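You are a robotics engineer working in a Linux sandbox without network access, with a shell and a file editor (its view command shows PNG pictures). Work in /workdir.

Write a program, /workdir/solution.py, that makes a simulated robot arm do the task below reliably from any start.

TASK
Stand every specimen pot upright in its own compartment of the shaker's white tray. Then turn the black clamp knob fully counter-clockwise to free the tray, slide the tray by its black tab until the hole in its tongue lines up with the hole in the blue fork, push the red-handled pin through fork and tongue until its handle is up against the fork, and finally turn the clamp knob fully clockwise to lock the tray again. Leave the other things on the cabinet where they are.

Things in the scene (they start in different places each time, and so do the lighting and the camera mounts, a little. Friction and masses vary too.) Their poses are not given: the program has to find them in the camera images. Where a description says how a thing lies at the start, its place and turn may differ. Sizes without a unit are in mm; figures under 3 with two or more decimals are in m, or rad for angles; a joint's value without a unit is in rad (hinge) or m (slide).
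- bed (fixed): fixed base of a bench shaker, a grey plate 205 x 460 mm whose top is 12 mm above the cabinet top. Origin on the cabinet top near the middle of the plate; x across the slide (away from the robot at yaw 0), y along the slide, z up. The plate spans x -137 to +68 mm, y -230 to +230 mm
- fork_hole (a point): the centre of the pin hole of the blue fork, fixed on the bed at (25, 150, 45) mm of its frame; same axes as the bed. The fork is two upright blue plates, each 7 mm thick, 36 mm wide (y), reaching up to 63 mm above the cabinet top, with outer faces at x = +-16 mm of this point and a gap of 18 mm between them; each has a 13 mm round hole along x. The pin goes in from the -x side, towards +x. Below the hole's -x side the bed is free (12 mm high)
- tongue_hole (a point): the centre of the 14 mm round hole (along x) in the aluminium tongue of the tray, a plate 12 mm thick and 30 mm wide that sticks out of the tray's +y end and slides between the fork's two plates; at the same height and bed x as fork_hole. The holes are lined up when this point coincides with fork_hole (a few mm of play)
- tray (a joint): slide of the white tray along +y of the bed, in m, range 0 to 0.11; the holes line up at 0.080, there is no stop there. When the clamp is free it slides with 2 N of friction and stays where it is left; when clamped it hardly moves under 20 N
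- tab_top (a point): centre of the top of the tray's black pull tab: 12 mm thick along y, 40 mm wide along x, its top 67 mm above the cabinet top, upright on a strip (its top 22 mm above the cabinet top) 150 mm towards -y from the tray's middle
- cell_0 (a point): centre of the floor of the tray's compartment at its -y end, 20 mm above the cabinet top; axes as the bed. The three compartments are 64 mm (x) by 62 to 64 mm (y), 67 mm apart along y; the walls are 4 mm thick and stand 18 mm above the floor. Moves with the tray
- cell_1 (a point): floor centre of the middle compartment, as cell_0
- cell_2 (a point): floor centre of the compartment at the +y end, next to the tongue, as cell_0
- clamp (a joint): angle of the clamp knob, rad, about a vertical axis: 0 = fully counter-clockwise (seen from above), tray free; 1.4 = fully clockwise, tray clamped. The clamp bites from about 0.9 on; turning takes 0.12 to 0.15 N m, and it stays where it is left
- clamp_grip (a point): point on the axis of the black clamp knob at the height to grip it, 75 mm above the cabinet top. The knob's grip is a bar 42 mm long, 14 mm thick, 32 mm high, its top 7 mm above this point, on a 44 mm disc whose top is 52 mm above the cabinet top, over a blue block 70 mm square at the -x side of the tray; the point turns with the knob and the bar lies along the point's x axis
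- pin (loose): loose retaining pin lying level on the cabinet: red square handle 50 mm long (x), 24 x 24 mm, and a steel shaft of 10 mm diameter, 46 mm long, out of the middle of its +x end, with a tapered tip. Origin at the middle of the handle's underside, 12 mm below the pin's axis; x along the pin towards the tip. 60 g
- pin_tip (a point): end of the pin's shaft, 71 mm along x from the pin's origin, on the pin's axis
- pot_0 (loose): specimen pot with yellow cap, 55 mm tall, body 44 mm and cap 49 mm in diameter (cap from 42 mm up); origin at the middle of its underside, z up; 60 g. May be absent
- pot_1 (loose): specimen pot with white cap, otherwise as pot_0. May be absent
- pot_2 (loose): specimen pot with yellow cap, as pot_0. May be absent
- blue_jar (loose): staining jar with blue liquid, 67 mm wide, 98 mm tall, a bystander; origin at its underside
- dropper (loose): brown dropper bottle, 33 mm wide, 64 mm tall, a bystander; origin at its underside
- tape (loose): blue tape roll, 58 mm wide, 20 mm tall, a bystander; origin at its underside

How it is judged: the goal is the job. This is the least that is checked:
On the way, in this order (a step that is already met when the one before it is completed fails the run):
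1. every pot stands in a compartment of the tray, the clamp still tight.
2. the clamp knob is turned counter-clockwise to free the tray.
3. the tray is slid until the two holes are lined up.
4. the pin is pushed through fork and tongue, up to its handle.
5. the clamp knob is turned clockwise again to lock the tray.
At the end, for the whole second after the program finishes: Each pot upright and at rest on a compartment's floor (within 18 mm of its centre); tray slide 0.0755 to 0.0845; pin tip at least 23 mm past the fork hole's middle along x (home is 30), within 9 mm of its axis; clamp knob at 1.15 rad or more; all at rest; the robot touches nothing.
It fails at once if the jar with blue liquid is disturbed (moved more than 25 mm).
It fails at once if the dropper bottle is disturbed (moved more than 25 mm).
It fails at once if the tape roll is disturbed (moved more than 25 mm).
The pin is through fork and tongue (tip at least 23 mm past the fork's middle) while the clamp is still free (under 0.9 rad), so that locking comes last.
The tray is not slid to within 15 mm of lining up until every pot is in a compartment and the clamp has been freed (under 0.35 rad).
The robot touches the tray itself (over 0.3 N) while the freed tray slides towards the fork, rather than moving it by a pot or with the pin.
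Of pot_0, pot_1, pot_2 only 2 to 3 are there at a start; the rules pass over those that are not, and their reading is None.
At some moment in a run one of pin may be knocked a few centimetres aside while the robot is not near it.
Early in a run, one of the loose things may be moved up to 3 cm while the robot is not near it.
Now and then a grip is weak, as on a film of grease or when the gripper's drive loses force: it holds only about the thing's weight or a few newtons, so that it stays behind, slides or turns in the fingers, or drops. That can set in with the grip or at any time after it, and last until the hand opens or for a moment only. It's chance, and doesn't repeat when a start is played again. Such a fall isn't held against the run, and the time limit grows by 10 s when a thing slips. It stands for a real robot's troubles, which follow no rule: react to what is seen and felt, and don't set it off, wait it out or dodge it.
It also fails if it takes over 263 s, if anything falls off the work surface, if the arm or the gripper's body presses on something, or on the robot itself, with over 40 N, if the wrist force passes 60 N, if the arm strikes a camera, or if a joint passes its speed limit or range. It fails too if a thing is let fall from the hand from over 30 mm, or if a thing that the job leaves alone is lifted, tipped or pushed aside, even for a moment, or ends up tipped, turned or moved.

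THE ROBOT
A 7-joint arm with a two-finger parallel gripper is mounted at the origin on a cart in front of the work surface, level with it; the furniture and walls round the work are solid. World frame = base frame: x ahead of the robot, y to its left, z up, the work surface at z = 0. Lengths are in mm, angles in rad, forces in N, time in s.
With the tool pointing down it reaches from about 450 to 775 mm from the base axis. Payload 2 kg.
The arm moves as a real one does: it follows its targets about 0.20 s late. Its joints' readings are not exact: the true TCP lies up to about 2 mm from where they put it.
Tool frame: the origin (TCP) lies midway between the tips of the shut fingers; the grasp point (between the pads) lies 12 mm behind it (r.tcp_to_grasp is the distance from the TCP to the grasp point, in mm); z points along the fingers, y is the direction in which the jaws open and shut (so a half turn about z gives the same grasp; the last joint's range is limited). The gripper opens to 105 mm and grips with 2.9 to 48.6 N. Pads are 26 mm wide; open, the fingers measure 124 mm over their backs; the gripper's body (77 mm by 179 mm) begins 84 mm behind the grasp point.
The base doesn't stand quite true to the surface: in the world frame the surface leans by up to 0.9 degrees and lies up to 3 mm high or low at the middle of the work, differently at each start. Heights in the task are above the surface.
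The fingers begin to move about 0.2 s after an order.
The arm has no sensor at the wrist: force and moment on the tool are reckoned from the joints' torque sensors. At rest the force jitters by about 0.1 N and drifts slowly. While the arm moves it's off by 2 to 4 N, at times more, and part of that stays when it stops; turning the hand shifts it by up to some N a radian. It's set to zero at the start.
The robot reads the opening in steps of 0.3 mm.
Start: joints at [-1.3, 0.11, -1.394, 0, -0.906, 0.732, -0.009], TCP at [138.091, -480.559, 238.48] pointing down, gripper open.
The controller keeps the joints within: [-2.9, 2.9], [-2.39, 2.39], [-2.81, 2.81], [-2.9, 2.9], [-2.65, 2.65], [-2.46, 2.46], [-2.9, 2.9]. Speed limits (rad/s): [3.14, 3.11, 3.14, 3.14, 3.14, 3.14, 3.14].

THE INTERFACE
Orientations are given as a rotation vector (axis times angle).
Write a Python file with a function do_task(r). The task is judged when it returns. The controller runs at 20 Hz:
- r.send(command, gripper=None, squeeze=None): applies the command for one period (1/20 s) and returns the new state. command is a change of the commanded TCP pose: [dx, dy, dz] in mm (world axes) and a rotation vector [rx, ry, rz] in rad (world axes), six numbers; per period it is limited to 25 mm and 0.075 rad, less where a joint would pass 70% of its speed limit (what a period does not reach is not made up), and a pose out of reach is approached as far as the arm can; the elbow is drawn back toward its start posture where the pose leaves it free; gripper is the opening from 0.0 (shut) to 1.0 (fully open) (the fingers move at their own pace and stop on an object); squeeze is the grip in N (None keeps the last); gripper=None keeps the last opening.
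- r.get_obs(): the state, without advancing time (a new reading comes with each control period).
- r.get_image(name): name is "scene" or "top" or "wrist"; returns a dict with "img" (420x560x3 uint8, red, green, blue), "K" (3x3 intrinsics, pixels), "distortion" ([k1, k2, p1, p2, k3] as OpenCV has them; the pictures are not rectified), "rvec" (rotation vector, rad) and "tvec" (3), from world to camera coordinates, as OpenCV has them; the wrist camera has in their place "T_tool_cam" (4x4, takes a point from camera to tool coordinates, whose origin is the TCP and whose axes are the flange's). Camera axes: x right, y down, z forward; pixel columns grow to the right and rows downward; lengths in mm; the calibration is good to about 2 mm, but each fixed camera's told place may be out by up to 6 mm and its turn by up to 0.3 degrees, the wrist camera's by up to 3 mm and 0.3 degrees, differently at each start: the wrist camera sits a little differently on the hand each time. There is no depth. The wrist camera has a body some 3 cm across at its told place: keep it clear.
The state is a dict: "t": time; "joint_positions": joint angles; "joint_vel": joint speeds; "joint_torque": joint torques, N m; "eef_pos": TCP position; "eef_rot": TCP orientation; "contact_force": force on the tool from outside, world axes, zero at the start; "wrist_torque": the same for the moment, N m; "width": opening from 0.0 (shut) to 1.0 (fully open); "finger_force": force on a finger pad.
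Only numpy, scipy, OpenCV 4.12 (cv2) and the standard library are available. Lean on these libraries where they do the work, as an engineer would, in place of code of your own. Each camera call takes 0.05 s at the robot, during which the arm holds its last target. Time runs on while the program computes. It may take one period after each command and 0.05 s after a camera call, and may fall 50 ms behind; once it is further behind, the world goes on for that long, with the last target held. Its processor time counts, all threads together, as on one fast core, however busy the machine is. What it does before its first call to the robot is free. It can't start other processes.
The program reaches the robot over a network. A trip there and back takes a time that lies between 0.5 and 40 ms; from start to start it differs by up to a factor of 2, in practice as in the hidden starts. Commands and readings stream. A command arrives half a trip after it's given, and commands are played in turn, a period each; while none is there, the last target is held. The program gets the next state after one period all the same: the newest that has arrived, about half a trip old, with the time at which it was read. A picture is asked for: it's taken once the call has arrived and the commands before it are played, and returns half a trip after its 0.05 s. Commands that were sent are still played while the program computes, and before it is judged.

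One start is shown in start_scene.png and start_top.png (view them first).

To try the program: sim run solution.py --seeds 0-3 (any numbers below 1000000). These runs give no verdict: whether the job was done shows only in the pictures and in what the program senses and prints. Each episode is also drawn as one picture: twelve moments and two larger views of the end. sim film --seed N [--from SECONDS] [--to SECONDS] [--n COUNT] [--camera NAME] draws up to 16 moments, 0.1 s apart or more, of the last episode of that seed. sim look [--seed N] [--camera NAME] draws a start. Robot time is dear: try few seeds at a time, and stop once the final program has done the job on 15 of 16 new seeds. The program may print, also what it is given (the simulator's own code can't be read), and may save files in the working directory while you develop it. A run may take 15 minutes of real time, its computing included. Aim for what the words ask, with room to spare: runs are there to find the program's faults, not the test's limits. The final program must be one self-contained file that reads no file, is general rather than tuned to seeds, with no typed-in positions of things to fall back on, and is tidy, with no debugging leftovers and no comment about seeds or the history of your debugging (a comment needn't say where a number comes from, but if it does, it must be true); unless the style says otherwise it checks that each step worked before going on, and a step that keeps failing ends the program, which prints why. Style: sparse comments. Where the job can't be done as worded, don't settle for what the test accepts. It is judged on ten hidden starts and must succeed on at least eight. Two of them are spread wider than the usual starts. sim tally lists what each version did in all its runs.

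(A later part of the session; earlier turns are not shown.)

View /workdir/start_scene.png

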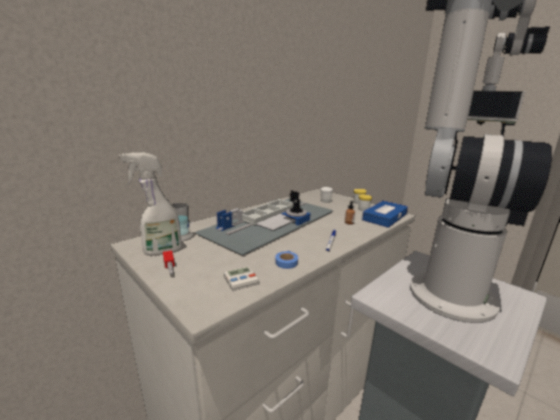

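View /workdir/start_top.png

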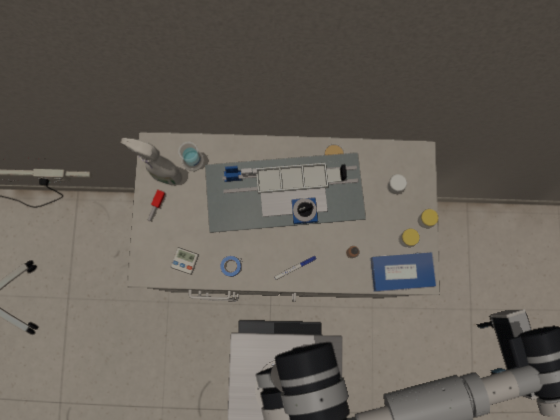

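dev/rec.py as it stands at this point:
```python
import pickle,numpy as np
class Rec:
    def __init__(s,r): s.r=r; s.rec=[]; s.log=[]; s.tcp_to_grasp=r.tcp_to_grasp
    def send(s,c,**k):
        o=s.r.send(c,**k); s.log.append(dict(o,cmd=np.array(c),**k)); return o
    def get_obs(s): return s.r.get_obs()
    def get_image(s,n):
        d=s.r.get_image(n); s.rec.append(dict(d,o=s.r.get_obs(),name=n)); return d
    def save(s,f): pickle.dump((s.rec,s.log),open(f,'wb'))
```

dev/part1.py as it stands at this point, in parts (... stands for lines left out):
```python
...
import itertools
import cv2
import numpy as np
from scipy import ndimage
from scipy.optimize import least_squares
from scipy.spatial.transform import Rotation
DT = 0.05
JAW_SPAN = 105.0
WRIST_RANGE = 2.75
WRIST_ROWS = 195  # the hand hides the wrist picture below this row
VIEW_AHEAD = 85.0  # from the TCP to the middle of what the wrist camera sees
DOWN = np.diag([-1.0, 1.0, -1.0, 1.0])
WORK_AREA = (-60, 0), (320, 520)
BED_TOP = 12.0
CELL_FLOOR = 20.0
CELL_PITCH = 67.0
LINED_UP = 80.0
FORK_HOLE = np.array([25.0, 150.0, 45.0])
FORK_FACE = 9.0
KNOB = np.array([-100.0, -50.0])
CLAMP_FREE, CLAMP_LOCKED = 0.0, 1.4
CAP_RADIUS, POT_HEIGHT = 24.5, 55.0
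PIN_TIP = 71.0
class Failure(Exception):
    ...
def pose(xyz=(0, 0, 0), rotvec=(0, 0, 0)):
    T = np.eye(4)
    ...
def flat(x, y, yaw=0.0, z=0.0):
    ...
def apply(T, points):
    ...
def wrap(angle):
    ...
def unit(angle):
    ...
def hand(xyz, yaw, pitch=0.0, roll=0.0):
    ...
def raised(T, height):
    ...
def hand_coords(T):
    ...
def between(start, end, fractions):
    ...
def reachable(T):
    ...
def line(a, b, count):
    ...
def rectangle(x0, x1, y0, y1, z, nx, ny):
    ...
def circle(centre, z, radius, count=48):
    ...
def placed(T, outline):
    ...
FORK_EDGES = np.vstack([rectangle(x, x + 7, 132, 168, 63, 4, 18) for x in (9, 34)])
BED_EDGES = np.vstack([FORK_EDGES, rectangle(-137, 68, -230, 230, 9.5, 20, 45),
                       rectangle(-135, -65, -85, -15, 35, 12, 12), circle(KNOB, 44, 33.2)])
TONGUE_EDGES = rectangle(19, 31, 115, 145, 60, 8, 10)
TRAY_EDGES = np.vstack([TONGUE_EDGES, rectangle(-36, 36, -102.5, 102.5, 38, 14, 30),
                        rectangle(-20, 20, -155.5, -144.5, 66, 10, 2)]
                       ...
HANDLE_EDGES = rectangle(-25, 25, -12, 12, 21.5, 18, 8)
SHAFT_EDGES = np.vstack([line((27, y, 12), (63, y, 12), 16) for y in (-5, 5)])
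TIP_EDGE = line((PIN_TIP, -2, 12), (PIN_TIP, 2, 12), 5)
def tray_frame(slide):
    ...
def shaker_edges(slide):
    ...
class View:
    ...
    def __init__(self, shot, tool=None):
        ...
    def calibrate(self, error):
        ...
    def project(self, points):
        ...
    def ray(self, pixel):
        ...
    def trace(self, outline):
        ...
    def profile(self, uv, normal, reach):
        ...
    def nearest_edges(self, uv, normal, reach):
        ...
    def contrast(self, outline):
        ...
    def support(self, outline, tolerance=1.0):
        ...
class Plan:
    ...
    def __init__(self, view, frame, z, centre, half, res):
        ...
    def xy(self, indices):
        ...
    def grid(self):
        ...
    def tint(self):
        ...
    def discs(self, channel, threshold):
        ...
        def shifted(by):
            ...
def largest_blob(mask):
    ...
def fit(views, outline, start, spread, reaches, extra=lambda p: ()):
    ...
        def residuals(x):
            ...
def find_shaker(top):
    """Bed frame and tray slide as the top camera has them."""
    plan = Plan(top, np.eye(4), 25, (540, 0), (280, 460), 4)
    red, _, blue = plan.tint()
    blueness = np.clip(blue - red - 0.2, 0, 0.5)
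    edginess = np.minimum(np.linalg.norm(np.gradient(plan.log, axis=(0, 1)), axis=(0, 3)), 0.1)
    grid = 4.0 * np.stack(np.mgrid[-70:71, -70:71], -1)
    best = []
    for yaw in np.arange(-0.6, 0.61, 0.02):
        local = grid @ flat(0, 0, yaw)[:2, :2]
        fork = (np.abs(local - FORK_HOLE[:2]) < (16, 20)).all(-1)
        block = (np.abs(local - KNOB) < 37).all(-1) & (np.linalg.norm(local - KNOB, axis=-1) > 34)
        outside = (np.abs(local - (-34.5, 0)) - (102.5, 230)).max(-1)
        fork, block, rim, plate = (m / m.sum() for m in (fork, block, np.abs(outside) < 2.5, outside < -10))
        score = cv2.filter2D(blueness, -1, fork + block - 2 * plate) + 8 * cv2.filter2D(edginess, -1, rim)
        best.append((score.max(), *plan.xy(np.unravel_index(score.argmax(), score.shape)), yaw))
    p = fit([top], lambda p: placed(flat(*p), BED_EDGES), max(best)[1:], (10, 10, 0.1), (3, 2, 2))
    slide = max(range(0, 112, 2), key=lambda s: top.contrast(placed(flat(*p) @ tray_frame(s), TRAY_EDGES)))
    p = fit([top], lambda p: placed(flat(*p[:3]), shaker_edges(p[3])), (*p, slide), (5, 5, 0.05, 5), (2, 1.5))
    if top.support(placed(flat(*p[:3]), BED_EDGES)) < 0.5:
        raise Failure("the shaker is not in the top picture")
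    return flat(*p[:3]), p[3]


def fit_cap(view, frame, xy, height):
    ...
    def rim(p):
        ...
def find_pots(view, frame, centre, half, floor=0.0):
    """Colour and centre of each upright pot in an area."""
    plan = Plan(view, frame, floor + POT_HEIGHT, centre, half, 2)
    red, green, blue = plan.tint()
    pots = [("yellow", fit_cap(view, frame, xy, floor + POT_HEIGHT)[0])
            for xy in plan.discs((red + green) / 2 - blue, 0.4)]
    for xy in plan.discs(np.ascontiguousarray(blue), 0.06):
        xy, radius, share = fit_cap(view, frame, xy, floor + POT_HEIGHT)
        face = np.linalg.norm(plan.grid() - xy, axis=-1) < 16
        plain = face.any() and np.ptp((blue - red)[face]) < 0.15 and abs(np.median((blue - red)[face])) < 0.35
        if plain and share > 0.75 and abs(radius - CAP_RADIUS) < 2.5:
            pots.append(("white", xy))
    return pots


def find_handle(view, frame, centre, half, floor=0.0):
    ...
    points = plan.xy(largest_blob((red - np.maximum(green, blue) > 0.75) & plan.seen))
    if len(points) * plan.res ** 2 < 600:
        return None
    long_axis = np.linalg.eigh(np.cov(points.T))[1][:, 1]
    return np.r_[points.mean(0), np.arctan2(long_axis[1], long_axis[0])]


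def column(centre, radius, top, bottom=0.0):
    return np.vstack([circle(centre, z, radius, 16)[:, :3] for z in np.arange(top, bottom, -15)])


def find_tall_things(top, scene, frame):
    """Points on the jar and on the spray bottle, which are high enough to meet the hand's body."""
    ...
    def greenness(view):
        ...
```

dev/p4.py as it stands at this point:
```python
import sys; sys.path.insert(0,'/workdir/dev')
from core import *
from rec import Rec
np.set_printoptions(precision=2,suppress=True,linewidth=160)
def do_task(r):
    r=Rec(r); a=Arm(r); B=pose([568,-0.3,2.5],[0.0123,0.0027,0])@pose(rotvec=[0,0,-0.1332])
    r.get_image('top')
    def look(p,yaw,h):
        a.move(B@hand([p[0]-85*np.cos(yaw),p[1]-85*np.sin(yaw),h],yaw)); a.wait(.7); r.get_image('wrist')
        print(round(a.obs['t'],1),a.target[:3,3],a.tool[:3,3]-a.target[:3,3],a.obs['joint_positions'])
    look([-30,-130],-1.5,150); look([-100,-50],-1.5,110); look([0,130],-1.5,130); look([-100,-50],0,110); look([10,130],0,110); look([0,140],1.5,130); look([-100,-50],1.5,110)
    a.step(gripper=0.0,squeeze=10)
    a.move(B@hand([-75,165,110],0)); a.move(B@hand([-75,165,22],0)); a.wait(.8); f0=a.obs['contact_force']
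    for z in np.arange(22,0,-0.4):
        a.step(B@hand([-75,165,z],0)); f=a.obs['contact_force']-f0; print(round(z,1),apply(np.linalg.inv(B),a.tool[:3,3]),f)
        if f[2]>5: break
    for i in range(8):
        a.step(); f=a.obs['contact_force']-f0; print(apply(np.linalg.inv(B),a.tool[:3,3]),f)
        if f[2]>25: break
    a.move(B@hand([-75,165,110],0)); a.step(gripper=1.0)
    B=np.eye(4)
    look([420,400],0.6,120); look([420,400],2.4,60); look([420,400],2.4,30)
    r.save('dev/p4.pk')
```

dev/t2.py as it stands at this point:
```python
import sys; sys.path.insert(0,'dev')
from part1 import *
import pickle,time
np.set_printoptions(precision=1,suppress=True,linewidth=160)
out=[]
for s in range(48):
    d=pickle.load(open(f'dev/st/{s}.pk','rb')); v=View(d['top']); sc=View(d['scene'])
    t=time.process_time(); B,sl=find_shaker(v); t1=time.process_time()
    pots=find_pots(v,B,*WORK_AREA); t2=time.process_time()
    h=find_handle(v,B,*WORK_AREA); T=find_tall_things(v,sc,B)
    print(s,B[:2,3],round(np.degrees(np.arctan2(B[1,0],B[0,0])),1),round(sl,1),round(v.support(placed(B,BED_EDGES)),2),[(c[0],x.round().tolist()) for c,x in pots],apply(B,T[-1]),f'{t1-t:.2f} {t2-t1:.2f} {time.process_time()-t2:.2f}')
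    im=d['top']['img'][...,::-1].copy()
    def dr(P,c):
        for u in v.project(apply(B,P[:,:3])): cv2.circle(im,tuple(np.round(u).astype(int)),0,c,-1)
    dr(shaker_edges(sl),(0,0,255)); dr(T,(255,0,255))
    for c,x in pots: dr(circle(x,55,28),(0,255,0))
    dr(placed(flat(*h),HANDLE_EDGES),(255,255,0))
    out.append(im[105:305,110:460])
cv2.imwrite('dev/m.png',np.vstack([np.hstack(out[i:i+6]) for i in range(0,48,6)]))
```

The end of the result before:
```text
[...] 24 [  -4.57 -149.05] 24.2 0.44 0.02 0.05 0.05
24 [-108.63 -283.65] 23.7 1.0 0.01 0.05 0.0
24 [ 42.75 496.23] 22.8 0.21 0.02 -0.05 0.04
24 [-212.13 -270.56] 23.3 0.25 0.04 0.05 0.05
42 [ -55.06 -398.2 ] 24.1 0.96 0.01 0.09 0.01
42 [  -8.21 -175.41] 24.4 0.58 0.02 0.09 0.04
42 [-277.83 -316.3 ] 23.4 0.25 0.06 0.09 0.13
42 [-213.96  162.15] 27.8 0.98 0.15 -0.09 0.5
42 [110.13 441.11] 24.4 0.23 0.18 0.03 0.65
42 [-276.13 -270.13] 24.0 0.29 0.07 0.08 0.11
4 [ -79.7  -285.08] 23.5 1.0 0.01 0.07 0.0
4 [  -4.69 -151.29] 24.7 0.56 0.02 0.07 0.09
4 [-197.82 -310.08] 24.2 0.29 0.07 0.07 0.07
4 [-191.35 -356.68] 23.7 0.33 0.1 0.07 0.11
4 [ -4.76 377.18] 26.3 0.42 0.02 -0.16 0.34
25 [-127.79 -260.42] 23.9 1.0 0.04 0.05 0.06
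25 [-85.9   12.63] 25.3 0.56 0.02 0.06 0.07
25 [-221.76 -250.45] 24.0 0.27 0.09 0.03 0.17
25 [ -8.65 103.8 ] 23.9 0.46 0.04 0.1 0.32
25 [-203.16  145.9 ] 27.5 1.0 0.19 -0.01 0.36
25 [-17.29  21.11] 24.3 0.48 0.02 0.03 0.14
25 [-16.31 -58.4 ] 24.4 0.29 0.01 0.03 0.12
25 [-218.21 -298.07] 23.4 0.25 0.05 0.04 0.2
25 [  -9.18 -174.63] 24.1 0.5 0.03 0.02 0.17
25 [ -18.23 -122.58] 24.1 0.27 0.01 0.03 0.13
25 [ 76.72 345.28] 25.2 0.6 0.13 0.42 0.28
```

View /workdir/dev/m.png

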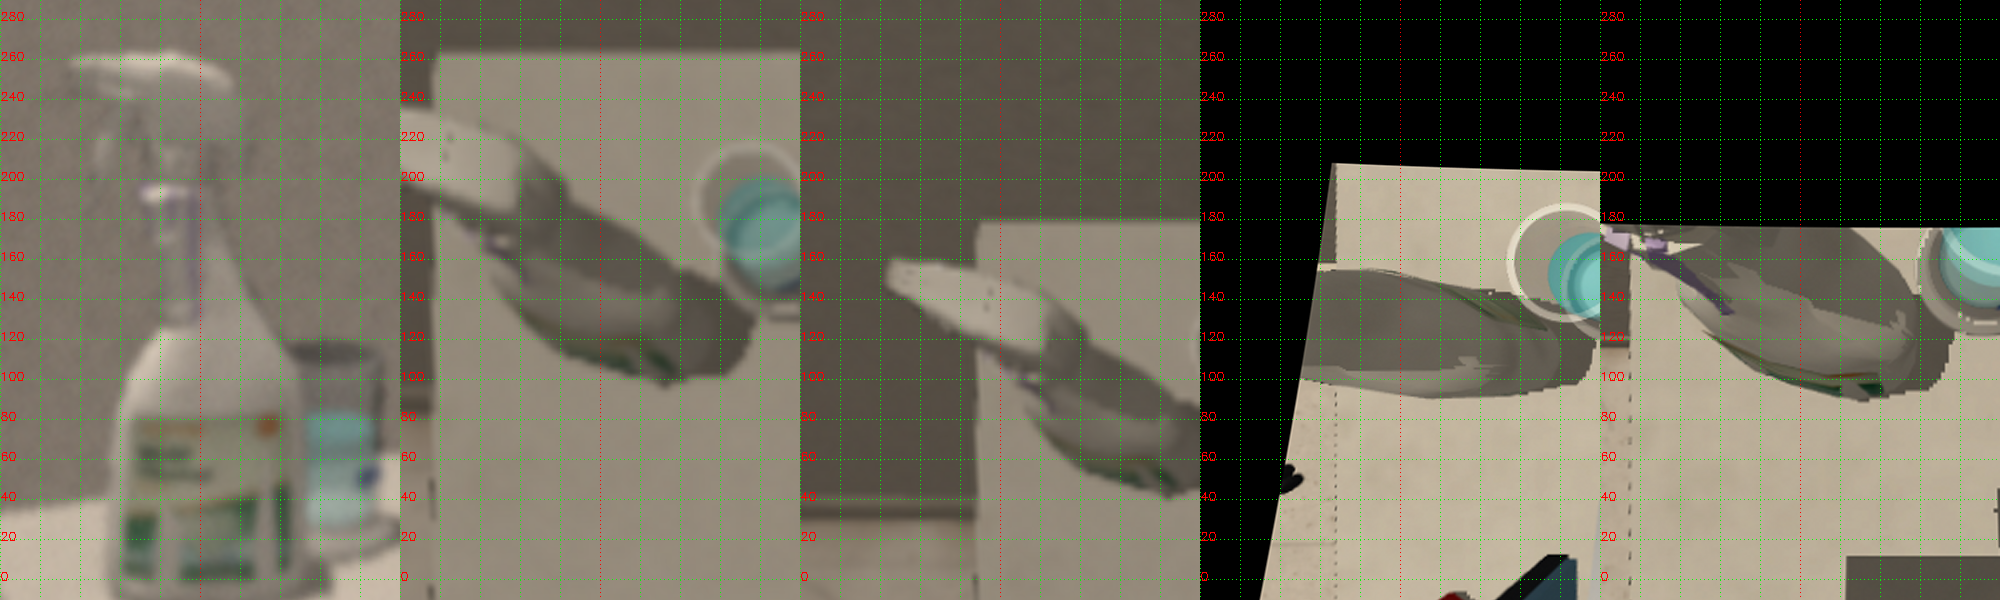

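```bash
cd /workdir; python3 - <<'E'
s=open('dev/part1.py').read()
a=s.index('def column'); 
s=s[:a]+'''def find_pin(view, frame, centre, floor):
    """Position and heading of the pin from a wrist view, or None."""
    handle = find_handle(view, frame, centre, 90, floor)
    if handle is None:
        return None

    def lying(p, edges):
        return placed(frame @ flat(*p, floor), edges)

    p = fit([view], lambda p: lying(p, HANDLE_EDGES), handle, (5, 5, 0.2), (4, 2, 1.5))
    p = max((p, p + (0, 0, np.pi)), key=lambda p: view.support(lying(p, SHAFT_EDGES), 1.5)
            + 2 * view.contrast(lying(p, SHAFT_EDGES)))
    return fit([view], lambda p: lying(p, np.vstack([HANDLE_EDGES, SHAFT_EDGES])), p, (2, 2, 0.05), (2, 1.5))


def find_clamp_angle(view, frame):
    """Angle of the clamp, read from the white stripe on the knob's bar."""
    plan = Plan(view, frame, 82, KNOB, 22, 0.5)
    light = plan.log.mean(2)

    def sample(angle, side):
        points = KNOB + np.outer(np.arange(6, 16), unit(angle)) + side * unit(angle + np.pi / 2)
        return ndimage.map_coordinates(light, ((points - plan.corner) / plan.res).T, order=1).mean()

    angle = max(np.arange(1.2, 3.7, 0.03), key=lambda a: sample(a, 0) - max(sample(a, -4), sample(a, 4)))
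    if sample(angle, 0) - max(sample(angle, -4), sample(angle, 4)) < 0.2:
        raise Failure("the stripe on the clamp knob is not in the picture")
    stripe = rectangle(4, 19, -1.2, 1.2, 82.3, 16, 1)
    p = fit([view], lambda p: placed(frame @ flat(*p), stripe), (*KNOB, angle), (1, 1, 0.2), (1.5, 1.5))
    return np.pi - p[2]


def column(centre, radius, top):
    return np.vstack([circle(centre, z, radius, 16)[:, :3] for z in np.arange(top, 0, -15)])


def find_jar(top, frame):
    plan = Plan(top, frame, 40, *WORK_AREA, 2)
    red, green, blue = plan.tint()
    cyan = (green - red > 0.2) & (np.abs(blue - green - 0.1) < 0.2) & (green > -0.3)
    liquid = largest_blob(ndimage.binary_opening(cyan, iterations=3))
    if len(liquid) == 0:
        return np.empty((0, 3))
    return np.vstack([column(plan.xy(liquid.mean(0)), radius, 100) for radius in (18, 36)])


def find_spray_bottle(top, scene, frame):
    """Points on the tall spray bottle, placed by its green label, which both fixed cameras see."""
    red, green, blue = np.log(scene.img + 8).transpose(2, 0, 1)
    side_view = ndimage.gaussian_filter(np.clip(np.minimum(green - red - 0.05, green - blue), 0, 0.15)
                                        * (red - blue < 0.15), 6)
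    if side_view.max() < 0.005:
        return np.empty((0, 3))
    ray = np.linalg.solve(frame[:3, :3], scene.ray(np.unravel_index(side_view.argmax(), side_view.shape)[::-1]))
    eye = apply(np.linalg.inv(frame), scene.cam[:3, 3])
    plan = Plan(top, frame, 30, (eye + ray * (45 - eye[2]) / ray[2])[:2], 45, 2)
    red, green, blue = plan.tint()
    top_view = np.clip(green - red - 2 * np.maximum(blue - green, 0), 0, 0.2) * (green < -0.2)
    top_view = ndimage.gaussian_filter(top_view, 2)
    bottle = flat(*plan.xy(np.unravel_index(top_view.argmax(), top_view.shape)), np.arctan2(ray[1], ray[0]))
    heights = (0, 100, 130, 170, 200, 265)
    sections = (10, 10, 10, 22, 45, 50), (29, 28, 23, 18, 18, 18), (55, 55, 40, 25, 50, 50)
    rings = []
    for z in np.arange(265, 0, -15):
        side, depth, width = (np.interp(z, heights, s) for s in sections)
        rings.append(circle((0, 0), z, 1, 24)[:, :3] * (depth, width, 1) + (27, side, 0))
    return apply(bottle, np.vstack(rings))


def find_clutter(view, frame, centre):
    """Points of coloured things round a pot that a finger should keep off."""
    plan = Plan(view, frame, 35, centre, 80, 2)
    red, _, blue = plan.tint()
    points = plan.xy(np.argwhere(ndimage.binary_opening((np.abs(blue - red) > 0.4) & plan.seen)))
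    points = points[np.linalg.norm(points - centre, axis=1) > 33]
    return np.c_[points, np.full(len(points), 45)]
'''
s=s.replace('''        plain = face.any() and np.ptp((blue - red)[face]) < 0.15 and abs(np.median((blue - red)[face])) < 0.35
        if plain and share > 0.75 and abs(radius - CAP_RADIUS) < 2.5:
''','''        if not face.any() or abs(radius - CAP_RADIUS) > 2 or abs(np.median((blue - red)[face])) > 0.35:
            continue
        if share > (0.62 if np.ptp(blue[face]) < 0.1 else 0.8):
''')
s=s.replace('''    p = fit([top], lambda p: placed(flat(*p), BED_EDGES), max(best)[1:], (10, 10, 0.1), (3, 2, 2))
''','''
    def bed_at(p):
        return placed(flat(*p), BED_EDGES)

    p = max((fit([top], bed_at, guess[1:], (10, 10, 0.1), (3, 2, 2)) for guess in sorted(best)[-4:]),
            key=lambda p: top.support(bed_at(p), 0.6))
''')
open('dev/part1.py','w').write(s)
E
cat > dev/part2.py <<'E'


# Motion

def hand_boxes(opening, with_pin=False):
    """Lower and upper corners, in the tool frame, of the fingers, body, camera and flange."""
    back = opening / 2 + 10
    boxes = [((-15, -back, -96), (15, back, 0)), ((-39, -90, -200), (39, 90, -95)),
             ((-90, -25, -200), (-38, 20, -105)), ((-45, -45, -340), (45, 45, -200))]
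    if with_pin:
        boxes.append(((-75, -12, -22), (75, 12, 8)))
    return np.array(boxes, float)


def clearance(T, boxes, points):
    local = ((points - T[:3, 3]) @ T[:3, :3])[:, None]
    gaps = np.maximum(np.maximum(boxes[:, 0] - local, local - boxes[:, 1]), 0)
    return np.sqrt((gaps ** 2).sum(2).min(initial=1e6))


class Arm:
    """Moves the tool; poses are given in self.frame."""

    def __init__(self, robot):
        self.robot = robot
        self.obs = robot.get_obs()
        self.frame = np.eye(4)
        self.commanded = self.measured()
        self.camera_error = np.zeros(8)

    def measured(self):
        return pose(self.obs["eef_pos"], self.obs["eef_rot"])

    @property
    def tool(self):
        return np.linalg.solve(self.frame, self.measured())

    @property
    def target(self):
        return np.linalg.solve(self.frame, self.commanded)

    @property
    def opening(self):
        return self.obs["width"] * JAW_SPAN

    def step(self, T=None, **jaws):
        T = self.commanded if T is None else T
        turn = Rotation.from_matrix(T[:3, :3] @ self.commanded[:3, :3].T).as_rotvec()
        self.obs = self.robot.send(np.r_[T[:3, 3] - self.commanded[:3, 3], turn], **jaws)
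        self.commanded = T

    def load(self):
        """Force and moment on the tool, along the axes of the frame."""
        return np.array([self.obs["contact_force"], self.obs["wrist_torque"]]) @ self.frame[:3, :3]

    def rest_load(self):
        loads = []
        for _ in range(3):
            self.step()
            loads.append(self.load())
        return np.mean(loads, axis=0)

    def move(self, T, speed=320.0, turn_rate=1.35):
        goal = self.frame @ T
        change = hand_coords(goal) - hand_coords(self.commanded)
        distance, angle = np.linalg.norm(change[:3]), np.abs(change[3:]).sum()
        duration = max(1.5 * distance / speed, 1.5 * angle / turn_rate, np.sqrt(6 * distance / 1100))
        s = np.linspace(0, 1, int(duration / DT) + 3)[1:]
        before = self.load()[0]
        for waypoint in between(self.commanded, goal, s * s * (3 - 2 * s)):
            self.step(waypoint)
            if np.linalg.norm(self.load()[0] - before) > 35:
                self.commanded = waypoint
                self.step(self.measured())
                raise Failure("the hand ran into something")

    def settle(self, tolerance=1.0):
        for _ in range(30):
            last = self.obs["eef_pos"]
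            self.step()
            error = np.linalg.norm(self.obs["eef_pos"] - self.commanded[:3, 3])
            if error < tolerance and np.linalg.norm(self.obs["eef_pos"] - last) < 0.12 * tolerance:
                return
        if error > 4:
            goal, self.commanded = self.target, self.measured()
            self.move(goal)
            self.wait(0.6)

    def wait(self, seconds):
        for _ in range(round(seconds / DT)):
            self.step()

    def feel(self, T, speed, limit):
        """Move straight towards T; stop and return the TCP's place if a force over the limit is met."""
        start = self.target
        way = T[:3, 3] - start[:3, 3]
        distance = np.linalg.norm(way)
        rest = self.rest_load()[0]
        fractions = np.minimum(np.arange(1, distance / speed / DT + 7) * speed * DT / distance, 1)
        for waypoint in between(self.commanded, self.frame @ T, fractions):
            self.step(waypoint)
            force = self.load()[0] - rest
            if -force @ way / distance > limit or np.linalg.norm(force) > 25:
                place = self.tool[:3, 3]
                excess = way * (way @ (self.target[:3, 3] - place)) / distance ** 2
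                self.step(self.frame @ pose(-excess) @ self.target)
                return place
        return None

    def twist(self, angle, rate, limit):
        """Turn about the vertical through the TCP until the angle is covered or the moment resists."""
        start = self.target
        rest = self.rest_load()[1, 2]
        for turned in np.minimum(np.arange(1, abs(angle) / rate / DT + 6) * rate * DT, abs(angle)):
            self.step(self.frame @ start @ flat(0, 0, -np.sign(angle) * turned))
            if -np.sign(angle) * (self.load()[1, 2] - rest) > limit:
                stopped = self.commanded.copy()
                stopped[:3, :3] = self.measured()[:3, :3]
                self.step(stopped)
                return True
        return False

    def jaws(self, opening, squeeze=None, wait=True):
        self.step(gripper=opening / JAW_SPAN, squeeze=squeeze)
        if wait:
            self.wait(0.3)
            for _ in range(30):
                last = self.opening
                self.wait(0.1)
                if abs(self.opening - last) < 0.4:
                    break

    def holds(self, width):
        return abs(self.opening - width) < 3

    def picture(self):
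        self.settle()
        shot = self.robot.get_image("wrist")
        self.obs = self.robot.get_obs()
        view = View(shot, self.measured())
        view.calibrate(self.camera_error)
        return view


# The job

class Job:
    def __init__(self, robot):
        self.robot = robot
        self.arm = Arm(robot)
        self.home = self.arm.measured()
        top = self.fixed_view("top")
        self.top_frame, self.slide = find_shaker(top)
        self.arm.frame = self.top_frame
        self.bottle = find_spray_bottle(top, self.fixed_view("scene"), self.top_frame)
        self.jar = find_jar(top, self.top_frame)
        self.pots = self.loose_pots(top)
        self.pot_count = len(self.pots)
        self.clamp = None

    @property
    def bed(self):
        return self.arm.frame

    def fixed_view(self, name):
        return View(self.robot.get_image(name))

    def cell(self, index):
        return apply(tray_frame(self.slide), (0, (index - 1) * CELL_PITCH, 0))[:2]

    def run(self):
        self.survey()
        self.load_pots()
        self.turn_clamp(CLAMP_FREE)
        self.line_up_tray()
        self.fit_pin()
        self.turn_clamp(CLAMP_LOCKED)

    def obstacles(self):
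        return np.vstack([self.bottle, self.jar])

    def room(self, T, boxes):
        """Clearance of the hand at T and on the way straight up from there."""
        points = self.obstacles()
        return min(clearance(raised(T, h), boxes, points) for h in range(0, 280, 40))

    def travel(self, T, height=110.0, with_pin=False):
        """Go up, across and down to T, crossing as low as the tall things allow."""
        arm, points = self.arm, self.obstacles()
        start, boxes = arm.target, hand_boxes(JAW_SPAN if not with_pin else 24, with_pin)
        for level in (height, 135, 300):
            a, b = (raised(P, max(level - P[2, 3], 0)) for P in (start, T))
            gaps = [clearance(np.linalg.solve(self.bed, P), boxes, points)
                    for P in between(self.bed @ a, self.bed @ b, np.linspace(0, 1, 20))]
            if min(gaps) >= min(25, gaps[0] - 1, gaps[-1] - 1) and min(gaps) > 0:
                break
        for waypoint in (a, b, T):
            if not np.allclose(waypoint, arm.target, atol=1e-3):
                arm.move(waypoint)

    def look(self, xy, height, yaw=0.0):
        """Wrist picture from straight above xy, with the hand's yaw as near to the given one as is safe."""
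        options = [(hand((*(xy - VIEW_AHEAD * unit(yaw + d)), height), yaw + d), d) for d in np.arange(-3, 3.1, 0.25)]
        options = [(T, d) for T, d in options if reachable(self.bed @ T)]
        if not options:
            raise Failure(f"the place {np.round(xy)} of the bed's frame is out of reach")
        boxes = hand_boxes(JAW_SPAN)
        self.travel(max(options, key=lambda o: min(self.room(o[0], boxes), 30) - 2 * abs(o[1]))[0])
        return self.arm.picture()

    def clear_view(self):
        """Top picture with the arm back where it started."""
        self.travel(np.linalg.solve(self.bed, self.home))
        self.arm.settle(3)
        return self.fixed_view("top")

    def survey(self):
        """Find the bed's pose and the wrist camera's errors from views at three yaws and a touch."""
        arm = self.arm
        views = [self.look((-30, -110), 150, -1.5)]
        guess = self.bed
        edges = shaker_edges(self.slide)
        shift = max(itertools.product(range(-16, 17, 2), repeat=2),
                    key=lambda d: views[0].contrast(placed(guess @ flat(*d), edges[::2])))
        shift = fit(views, lambda p: placed(guess @ flat(*p[:3]), shaker_edges(p[3])),
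                    (*shift, 0, self.slide), (3, 3, 0.02, 3), (5, 3, 2))
        arm.frame = guess = guess @ flat(*shift[:3])
        views += [self.look((-10, 100), 130, -1.5), self.look((-10, 110), 110, 0)]

        arm.jaws(0, 10, wait=False)
        self.travel(hand((-70, 175, BED_TOP + 14), 0))
        arm.settle(2)
        touch = arm.feel(hand((-70, 175, BED_TOP - 12), 0), 10, 4)
        if touch is None:
            raise Failure("the fingers did not meet the shaker's bed")
        touch = apply(guess, touch)
        arm.move(hand((-70, 175, 115), 0))
        arm.jaws(75, wait=False)
        views += [self.look((-10, 125), 130, 1.5), self.look((-60, -50), 120, 1.5)]

        def bed_at(p):
            return guess @ pose(p[:3], p[3:6])

        def outline(p):
            for view in views:
                view.calibrate(p[7:])
            return placed(bed_at(p), shaker_edges(p[6]))

        def touch_error(p):
            return [(apply(np.linalg.inv(bed_at(p)), touch)[2] - BED_TOP + 0.2) / 0.05]

        start = np.r_[np.zeros(6), shift[3], np.zeros(8)]
        spread = (4, 4, 4, 0.008, 0.008, 0.02, 3, 1.5, 1.5, 1.5, 0.002, 0.002, 0.002, 0.001, 0.001)
        p = fit(views, outline, start, spread, (7, 5, 3, 2, 1.5), touch_error)
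        edges = outline(p)
        share = [view.support(edges) for view in views]
        print("survey", p[:3], np.degrees(p[3:6]), p[6], p[7:10], np.degrees(p[10:]), np.round(share, 2))  # DEV
        if min(share) < 0.4:
            raise Failure("the wrist pictures of the shaker do not agree")
        arm.frame, self.slide, arm.camera_error = bed_at(p), p[6], p[7:]

    # Pots

    def loose_pots(self, top):
        tray = tray_frame(self.slide)[:2, 3]
        pots = find_pots(top, self.top_frame, *WORK_AREA)
        return [(colour, xy) for colour, xy in pots if (np.abs(xy - tray + (0, 25)) > (40, 130)).any()]

    def filled_cells(self):
        view = self.look(self.cell(1), 170)
        filled = []
        for index in range(3):
            spots = self.cell(index) + np.array(list(itertools.product(range(-10, 11, 2), repeat=2)))
            xy = max(spots, key=lambda xy: view.contrast(placed(self.bed, circle(xy, CELL_FLOOR + 53.5, CAP_RADIUS))))
            xy, radius, share = fit_cap(view, self.bed, xy, CELL_FLOOR + POT_HEIGHT)
            print("cell", index, xy - self.cell(index), round(radius, 1), round(share, 2))  # DEV
            if share > 0.6 and abs(radius - CAP_RADIUS) < 2 and np.abs(xy - self.cell(index)).max() < 12:
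                filled.append(index)
        return filled

    def load_pots(self):
        filled = []
        for _ in range(4):
            for colour, xy in sorted(self.pots, key=lambda pot: -pot[1][1]):
                free = [index for index in (2, 1, 0) if index not in filled]
                if not free:
                    break
                if not (self.pick_pot(colour, xy) and self.place_pot(free[0])):
                    break
                filled.append(free[0])
            filled = self.filled_cells()
            if len(filled) >= max(self.pot_count, 2):
                return
            self.pots = self.loose_pots(self.clear_view())
        raise Failure(f"only {len(filled)} of {self.pot_count} pots stand in the tray")

    def pick_pot(self, colour, xy):
        arm = self.arm
        arm.jaws(68, wait=False)
        floor = self.floor_at(xy)
        view = self.look(xy, 125)
        near = [p for c, p in find_pots(view, self.bed, xy, 75, floor) if c == colour]
        self.pots = [pot for pot in self.pots if pot[1] is not xy]
        if not near:
            return False
        seen = min(near, key=lambda p: np.linalg.norm(p - xy))
        print("pot", colour, xy, seen - xy, round(arm.obs["t"], 1))  # DEV
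        others = [p for p in near if p is not seen] + [p for _, p in self.pots]
        shaker = apply(tray_frame(self.slide), TRAY_EDGES[:, :3])
        points = np.vstack([find_clutter(view, self.bed, seen), shaker, column(KNOB, 45, 50)]
                           + [column(p, CAP_RADIUS, POT_HEIGHT) for p in others])
        points = points[np.linalg.norm(points[:, :2] - seen, axis=1) > CAP_RADIUS]
        fingers = np.array([((-13, y, -96), (13, y + 10, 0)) for y in (-44, 34)], float)
        grasps = [(hand((*seen, floor + 32), yaw), yaw) for yaw in np.arange(-1.6, 1.61, 0.1)]
        grasp = max((g for g in grasps if reachable(self.bed @ g[0])),
                    key=lambda g: min(clearance(g[0], fingers, points), 15) - 3 * abs(g[1]))[0]
        self.travel(raised(grasp, 45))
        arm.settle(2)
        if arm.feel(grasp, 50, 7) is not None:
            return False
        arm.jaws(0, 20)
        print("  grip", round(arm.opening, 1), round(arm.obs["finger_force"], 1))  # DEV
        if arm.holds(2 * CAP_RADIUS):
            arm.move(raised(grasp, 125 - grasp[2, 3]), 200)
            arm.wait(0.15)
        if not arm.holds(2 * CAP_RADIUS):
            print("the pot slipped")
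            arm.jaws(68)
            return False
        return True

    def place_pot(self, index):
        arm = self.arm
        seat = hand((*self.cell(index), CELL_FLOOR + 32), 0)
        arm.move(raised(seat, 125 - seat[2, 3]), 250)
        touch = None
        if arm.holds(2 * CAP_RADIUS):
            arm.move(raised(seat, 28))
            arm.settle(2)
            touch = arm.feel(raised(seat, 6), 35, 6)
            if touch is None:
                touch = arm.feel(raised(seat, -6), 12, 4)
        placed_well = touch is not None and arm.holds(2 * CAP_RADIUS)
        print("  place", touch if touch is None else touch - seat[:3, 3], round(arm.opening, 1), round(arm.obs["finger_force"], 1))  # DEV
        arm.jaws(68)
        return placed_well

    @staticmethod
    def floor_at(xy):
        return BED_TOP if -137 < xy[0] < 68 and abs(xy[1]) < 230 else 0.0

    # Clamp and tray

    def read_clamp(self, yaw):
        angle = find_clamp_angle(self.look(KNOB, 115, yaw), self.bed)
        print("clamp", round(angle, 3), round(self.arm.obs["t"], 1))  # DEV
        return angle

    def turn_clamp(self, goal):
        arm = self.arm
        arm.jaws(40, wait=False)
        sense = 1 if goal == CLAMP_FREE else -1
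        angle = self.read_clamp(goal - CLAMP_LOCKED)
        for _ in range(4):
            grasp = hand((*KNOB, 62), -angle)
            self.travel(raised(grasp, 32))
            arm.settle(1.5)
            if arm.feel(grasp, 40, 7) is None:
                arm.jaws(0, 30)
                print("  grip", round(arm.opening, 1), round(arm.obs["finger_force"], 1))  # DEV
                sweep = abs(goal - angle) - 0.1
                if sweep <= 0 or not arm.twist(sense * sweep, 0.6, 0.8):
                    a = arm.twist(sense * 0.25, 0.15, 0.45)
                    print("  stop", a, hand_coords(arm.tool), round(arm.opening, 1))  # DEV
                arm.jaws(40)
            angle = self.read_clamp(-goal)
            if sense * (angle - goal) < 0.08:
                return
        raise Failure(f"the clamp knob stays at {angle:.2f} rad")

    def read_slide(self):
        view = self.look((10, 120), 110)
        edges = np.vstack([TRAY_EDGES] + 3 * [TONGUE_EDGES])
        slide = max(np.arange(0, 111, 1.0), key=lambda s: view.contrast(placed(self.bed @ tray_frame(s), edges)))

        def outline(p):
            return placed(self.bed @ flat(*p[:2]), np.vstack([FORK_EDGES, placed(tray_frame(p[2]), edges)]))

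        p = fit([view], outline, (0, 0, slide), (1, 1, 2), (2, 1.5))
        print("slide", p, round(self.arm.obs["t"], 1))  # DEV
        return p[2]

    def line_up_tray(self):
        arm = self.arm
        aim = LINED_UP
        for _ in range(4):
            grasp = tray_frame(self.slide) @ hand((0, -150, 46), 0)
            self.travel(raised(grasp, 40))
            arm.settle(1.5)
            if arm.feel(grasp, 45, 7) is None:
                arm.jaws(0, 30)
                print("  grip", round(arm.opening, 1), round(arm.obs["finger_force"], 1))  # DEV
                arm.feel(tray_frame(aim) @ hand((0, -150, 46), 0), 35, 15)
                arm.settle(0.5)
                arm.jaws(40)
            self.slide = self.read_slide()
            if abs(self.slide - LINED_UP) < 1.0:
                return
            if abs(self.slide - LINED_UP) < 3.0:
                aim += LINED_UP - self.slide
        raise Failure(f"the tray stays at {self.slide:.1f} mm")

    # Pin

    def locate_pin(self, xy):
        """Pose of the pin, looked for at xy if given and otherwise in the top picture."""
        for retreat in (False, True, True):
            if xy is None:
                top = self.clear_view() if retreat else self.fixed_view("top")
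                handle = find_handle(top, self.top_frame, *WORK_AREA)
                self.jar = max(self.jar, find_jar(top, self.top_frame), key=len)
                xy = None if handle is None else handle[:2]
            for _ in range(3):
                if xy is None:
                    break
                floor = FORK_HOLE[2] - 12 if self.at_fork(xy) else self.floor_at(xy)
                pin = find_pin(self.look(xy, 120), self.bed, xy, floor)
                print("pin", xy, pin, floor, round(self.arm.obs["t"], 1))  # DEV
                if pin is not None and np.linalg.norm(pin[:2] - xy) < 12:
                    return np.r_[pin, floor]
                xy = None if pin is None else pin[:2]
            xy = None
        raise Failure("the pin cannot be found")

    @staticmethod
    def at_fork(xy):
        return -52 < xy[0] < 0 and abs(xy[1] - FORK_HOLE[1]) < 8

    def choose_pin_grasp(self, pin):
        """The grasp in the pin's frame, the same once the jaws have squared it, and whether it suits the fork."""
        def grasp(flip, pitch, roll):
            T = hand((3, 0, 5 + 12 * abs(np.sin(pitch)) + 19 * abs(np.sin(roll))), flip, pitch, roll)
            return pose((*(8 * T[:2, 2]), 0)) @ T

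        def merit(option):
            T = pin @ grasp(*option)
            if not reachable(self.bed @ T):
                return -np.inf
            flip, pitch, roll = option
            detour = 4 * any(option) + flip / 3 + 6 * abs(pitch) + 14 * abs(roll)
            return min(self.room(T, hand_boxes(38)), 22) - detour

        option = max(itertools.product((0, np.pi), (0, -0.25, 0.25, -0.5, 0.5), (0, -0.18, 0.18, -0.35, 0.35)), key=merit)
        print("  grasp", option, round(self.room(pin @ grasp(*option), hand_boxes(38)), 1))  # DEV
        if merit(option) == -np.inf or self.room(pin @ grasp(*option), hand_boxes(38)) == 0:
            raise Failure("there is no room to pick up the pin")
        return grasp(*option), grasp(*option[:2], 0), not any(option)

    def pick_pin(self, grasp):
        arm = self.arm
        self.travel(raised(grasp, 35))
        arm.settle(1.5)
        touch = arm.feel(grasp, 35, 6)
        if touch is not None:
            arm.move(raised(arm.target, 1.5))
        arm.settle(1.0)
        arm.jaws(0, 45)
        print("  grip", touch, round(arm.opening, 1), round(arm.obs["finger_force"], 1))  # DEV
        if arm.holds(24):
            arm.move(raised(grasp, 40), 150)
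            arm.wait(0.15)
        return arm.holds(24)

    def lower_pin(self, T):
        """Carry the pin to above T and feel for the bed; return how far above T it was met."""
        arm = self.arm
        self.travel(raised(T, 20), 85, with_pin=True)
        arm.settle(2)
        touch = arm.feel(raised(T, -8), 14, 4) if arm.holds(24) else None
        print("  lower", touch if touch is None else touch - T[:3, 3], round(arm.opening, 1), round(arm.obs["finger_force"], 1))  # DEV
        return None if touch is None or not arm.holds(24) else touch[2] - T[2, 3]

    def set_pin_down(self, held):
        """Lay the pin on the free part of the bed, where it can be grasped squarely."""
        spots = flat(-80, 170, 0, BED_TOP), flat(-85, 200, -np.pi / 2, BED_TOP)
        spot = max((s for s in spots if reachable(self.bed @ s @ held)),
                   key=lambda s: min(self.room(s @ held, hand_boxes(38)), 30))
        self.lower_pin(spot @ held)
        return spot[:2, 3]

    def aim_pin(self, held):
        """From one picture of shaft and fork: the tool's shift that lines them up, or None."""
        view = self.arm.picture()
        pin = self.arm.measured() @ np.linalg.inv(held)
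        shaft = np.vstack([SHAFT_EDGES[SHAFT_EDGES[:, 0] > 40], TIP_EDGE])
        slip = fit([view], lambda p: placed(pin @ flat(*p), shaft), (0, 0, 0), (3, 1, 0.01), (6, 3, 2))
        fork = fit([view], lambda p: placed(self.bed @ flat(*p), FORK_EDGES), (0, 0), (1.5, 1.5), (3, 2))
        share = view.support(placed(pin @ flat(*slip), shaft), 1.5)
        tip = apply(np.linalg.solve(self.bed, pin) @ flat(*slip), (60, 0, 12))
        print("  aim", slip, fork, round(share, 2), tip)  # DEV
        if share < 0.5 or np.abs(slip[:2]).max() > 5:
            return None
        return np.array([fork[0] - slip[0], FORK_HOLE[1] + fork[1] - tip[1], 0])

    def insert_pin(self, held):
        """Push the held pin home; if it will not go, leave it on the bed. Return where it is."""
        arm = self.arm
        start_x, home_x = -70.0, FORK_FACE - 25
        rise = self.lower_pin(flat(start_x, FORK_HOLE[1], 0, BED_TOP) @ held)
        if rise is None or abs(rise) > 3:
            return np.array([start_x, FORK_HOLE[1]])
        ready = flat(start_x, FORK_HOLE[1], 0, FORK_HOLE[2] - 12 + rise + 0.2) @ held
        arm.move(ready)
        shift = self.aim_pin(held)
        for dy, dz in ((0, 0), (0, 2), (0, -2), (2, 0), (-2, 0)):
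            if shift is None or not arm.holds(24):
                break
            start = pose(shift + (0, dy, dz)) @ ready
            arm.move(start)
            arm.settle(0.6)
            touch = arm.feel(pose((home_x - start_x + 4, 0, 0)) @ start, 14, 12)
            short = None if touch is None else home_x - start_x - (touch[0] - start[0, 3])
            print("  push", short, round(arm.opening, 1), round(arm.obs["finger_force"], 1))  # DEV
            if short is not None and short < 3:
                return np.array([home_x, FORK_HOLE[1]])
            arm.move(start, 60)
            shift = None if short is None else self.aim_pin(held)
        arm.move(pose((-10, 0, 0)) @ ready)
        arm.feel(pose((-10, 0, -30)) @ ready, 14, 4)
        return np.array([start_x - 10, FORK_HOLE[1]])

    def nudge_pin(self, x):
        """Push a pin that hangs in the fork with the shut fingers."""
        arm = self.arm
        arm.jaws(0, 20, wait=False)
        behind = hand((x - 25 - 13 - 8, FORK_HOLE[1], 33), 0)
        self.travel(behind)
        arm.settle()
        arm.feel(hand((FORK_FACE - 50 - 13 + 4, FORK_HOLE[1], 33), 0), 12, 12)
        arm.move(pose((-8, 0, 0)) @ arm.target)
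        arm.move(raised(arm.target, 60))

    def fit_pin(self):
        arm = self.arm
        expected = None
        for _ in range(7):
            arm.jaws(38, wait=False)
            x, y, heading, floor = self.locate_pin(expected)
            expected = np.array([x, y])
            if floor > BED_TOP:
                if x > FORK_FACE - 25 - 2.5:
                    return
                self.nudge_pin(x)
                continue
            pin = flat(x, y, heading, floor)
            grasp, held, square = self.choose_pin_grasp(pin)
            if self.pick_pin(pin @ grasp):
                expected = self.insert_pin(held) if square else self.set_pin_down(held)
            arm.jaws(38)
        raise Failure("the pin could not be pushed home")


def do_task(r):
    try:
        Job(r).run()
    except Failure as failure:
        print(f"Stopped: {failure}.")
    else:
        print("Done: pots loaded, tray pinned and clamp locked.")
E
cat > dev/build.sh <<'E'
cd /workdir
cat dev/part1.py dev/part2.py > dev/full.py
grep -v '# DEV' dev/full.py > solution.py
cat dev/full.py dev/tail.py > dev/run.py
E
cat > dev/tail.py <<'E'

_do=do_task
def do_task(r):
    import sys,os,time,traceback; sys.path.insert(0,'/workdir/dev')
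    from rec import Rec
    np.set_printoptions(precision=2,suppress=True,linewidth=160)
    r=Rec(r)
    try: _do(r)
    except Exception: print(traceback.format_exc())
    f='dev/logs/%d.pk'%(int(r.rec[0]['img'].astype(int).sum())%100000); r.save(f); print(f)
E
mkdir -p dev/logs; sh dev/build.sh
cat > dev/t2.py <<'E'
import sys; sys.path.insert(0,'dev')
from full import *
import pickle,time
np.set_printoptions(precision=1,suppress=True,linewidth=160)
class R:
    def get_obs(s): return dict(eef_pos=np.array([138,-480,238.]),eef_rot=np.array([-1.889,-2.509,0]))
    def get_image(s,n): return d[n]
for s in range(48):
    d=pickle.load(open(f'dev/st/{s}.pk','rb')); v=View(d['top'])
    t=time.process_time(); j=Job(R()); B=j.bed; t=time.process_time()-t
    h=find_handle(v,B,*WORK_AREA)
    print(s,round(v.support(placed(B,BED_EDGES)),2),''.join(c[0] for c,x in j.pots),apply(B,j.bottle[-24:].mean(0)),f'{t:.2f}',end=' ')
    try: j.choose_pin_grasp(flat(*h))
    except Failure as e: print(e)
E
python3 dev/t2.py
```

```text
0 0.89 yyw [613.3 368.2  10. ] 1.08   grasp (0, 0, 0) 92.0
1 0.89 yw [693.  255.4  10. ] 0.94   grasp (3.141592653589793, 0, 0) 129.1
2 0.86 yyw [547.7 431.2  10. ] 0.99   grasp (0, 0, 0) 113.6
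3 0.92 yw [605.  339.4  10. ] 1.02   grasp (0, 0, 0) 87.1
4 0.87 yw [662.4 297.2  10. ] 0.95   grasp (0, 0, 0) 22.6
5 0.89 yw [607.4 368.2  10. ] 0.97   grasp (0, 0, 0) 56.8
6 0.9 yyw [609.2 368.1  10. ] 0.90   grasp (0, 0.25, 0) 37.1
7 0.9 yyw [643.1 279.6  10. ] 0.96   grasp (3.141592653589793, 0, 0) 46.6
8 0.94 yw [688.2 181.   10. ] 0.97   grasp (0, 0, 0) 112.4
9 0.91 yy [618.1 378.5  10. ] 0.97   grasp (0, 0, 0) 0.0
there is no room to pick up the pin
10 0.89 yyw [682.4 304.6  10. ] 0.96   grasp (0, 0, 0) 57.5
11 0.93 yw [527.3 373.   10. ] 0.87   grasp (0, 0, 0) 69.5
12 0.93 yy [608.7 368.5  10. ] 0.94   grasp (0, 0, 0) 41.5
13 0.88 yyw [611.8 367.7  10. ] 1.04   grasp (0, 0, 0) 72.5
14 0.93 yw [716.  282.8  10. ] 0.98   grasp (0, 0, 0) 206.6
15 0.9 yw [605.9 348.6  10. ] 0.96   grasp (0, 0, 0) 38.2
16 0.91 yyw [604.  339.2  10. ] 1.02   grasp (0, 0, 0) 64.6
17 0.91 yyw [661.  241.3  10. ] 0.97   grasp (0, 0, 0) 65.7
18 0.91 yyw [659.8 303.8  10. ] 0.89   grasp (3.141592653589793, 0, 0) 105.6
19 0.89 yw [659.3 271.9  10. ] 0.98   grasp (3.141592653589793, 0, 0) 83.7
20 0.9 yy [602.3 359.1  10. ] 1.00   grasp (0, 0, 0) 146.6
21 0.84 yyw [551.5 373.6  10. ] 0.94   grasp (0, 0, 0) 87.4
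22 0.9 yyw [609.8 378.9  10. ] 0.96   grasp (3.141592653589793, 0, 0) 42.1
23 0.9 yw [609.8 367.3  10. ] 0.94   grasp (0, 0, 0) 70.7
24 0.95 yyw [600.9 374.4  10. ] 0.91   grasp (0, -0.5, -0.18) 22.7
25 0.95 yyw [598.2 363.2  10. ] 0.98   grasp (0, 0, 0) 0.0
there is no room to pick up the pin
26 0.91 yy [605.6 388.1  10. ] 0.99   grasp (0, 0.5, 0) 32.6
27 0.9 yyw [610.6 370.7  10. ] 0.95   grasp (3.141592653589793, -0.25, 0) 23.1
28 0.91 yyw [605.3 374.7  10. ] 0.95   grasp (0, 0, 0) 55.9
29 0.91 yyw [599.4 366.5  10. ] 0.97   grasp (0, 0.25, 0) 31.2
30 0.92 yy [598.5 361.6  10. ] 0.89   grasp (0, 0, 0) 17.9
31 0.94 yyw [720.1 247.8  10. ] 0.98   grasp (0, 0, 0) 111.2
32 0.85 yy [607.8 356.7  10. ] 0.90   grasp (0, 0, 0) 125.0
33 0.88 yy [605.8 364.7  10. ] 0.86   grasp (0, 0, 0) 64.1
34 0.91 yw [675.  294.8  10. ] 0.89   grasp (3.141592653589793, 0, 0) 101.6
35 0.88 yy [605.7 369.7  10. ] 0.97   grasp (0, 0, 0) 37.3
36 0.93 yyw [602.7 371.1  10. ] 0.99   grasp (0, 0, 0) 99.4
37 0.9 yyw [612.5 379.2  10. ] 0.92   grasp (0, 0, 0) 45.3
38 0.87 yw [609.6 346.6  10. ] 0.98   grasp (0, 0, 0) 34.0
39 0.95 yyw [690.3 264.6  10. ] 0.98   grasp (0, 0, 0) 66.7
40 0.91 yy [597.8 336.2  10. ] 0.99   grasp (3.141592653589793, 0, 0) 29.9
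41 0.89 yw [600.9 367.   10. ] 1.02   grasp (0, 0, 0) 17.4
42 0.89 yyw [610.7 363.   10. ] 0.95   grasp (0, -0.5, 0) 24.1
43 0.87 yyw [697.8 166.3  10. ] 0.96   grasp (3.141592653589793, -0.25, 0) 40.3
44 0.96 yy [637.8 231.1  10. ] 1.01   grasp (0, 0, 0) 74.5
45 0.9 yw [618.2 377.5  10. ] 0.93   grasp (0, 0, 0) 21.1
46 0.91 yy [725.4 265.2  10. ] 0.95   grasp (0, 0, 0) 105.5
47 0.92 yyw [609.9 349.4  10. ] 0.97   grasp (0, 0, 0) 44.6
```

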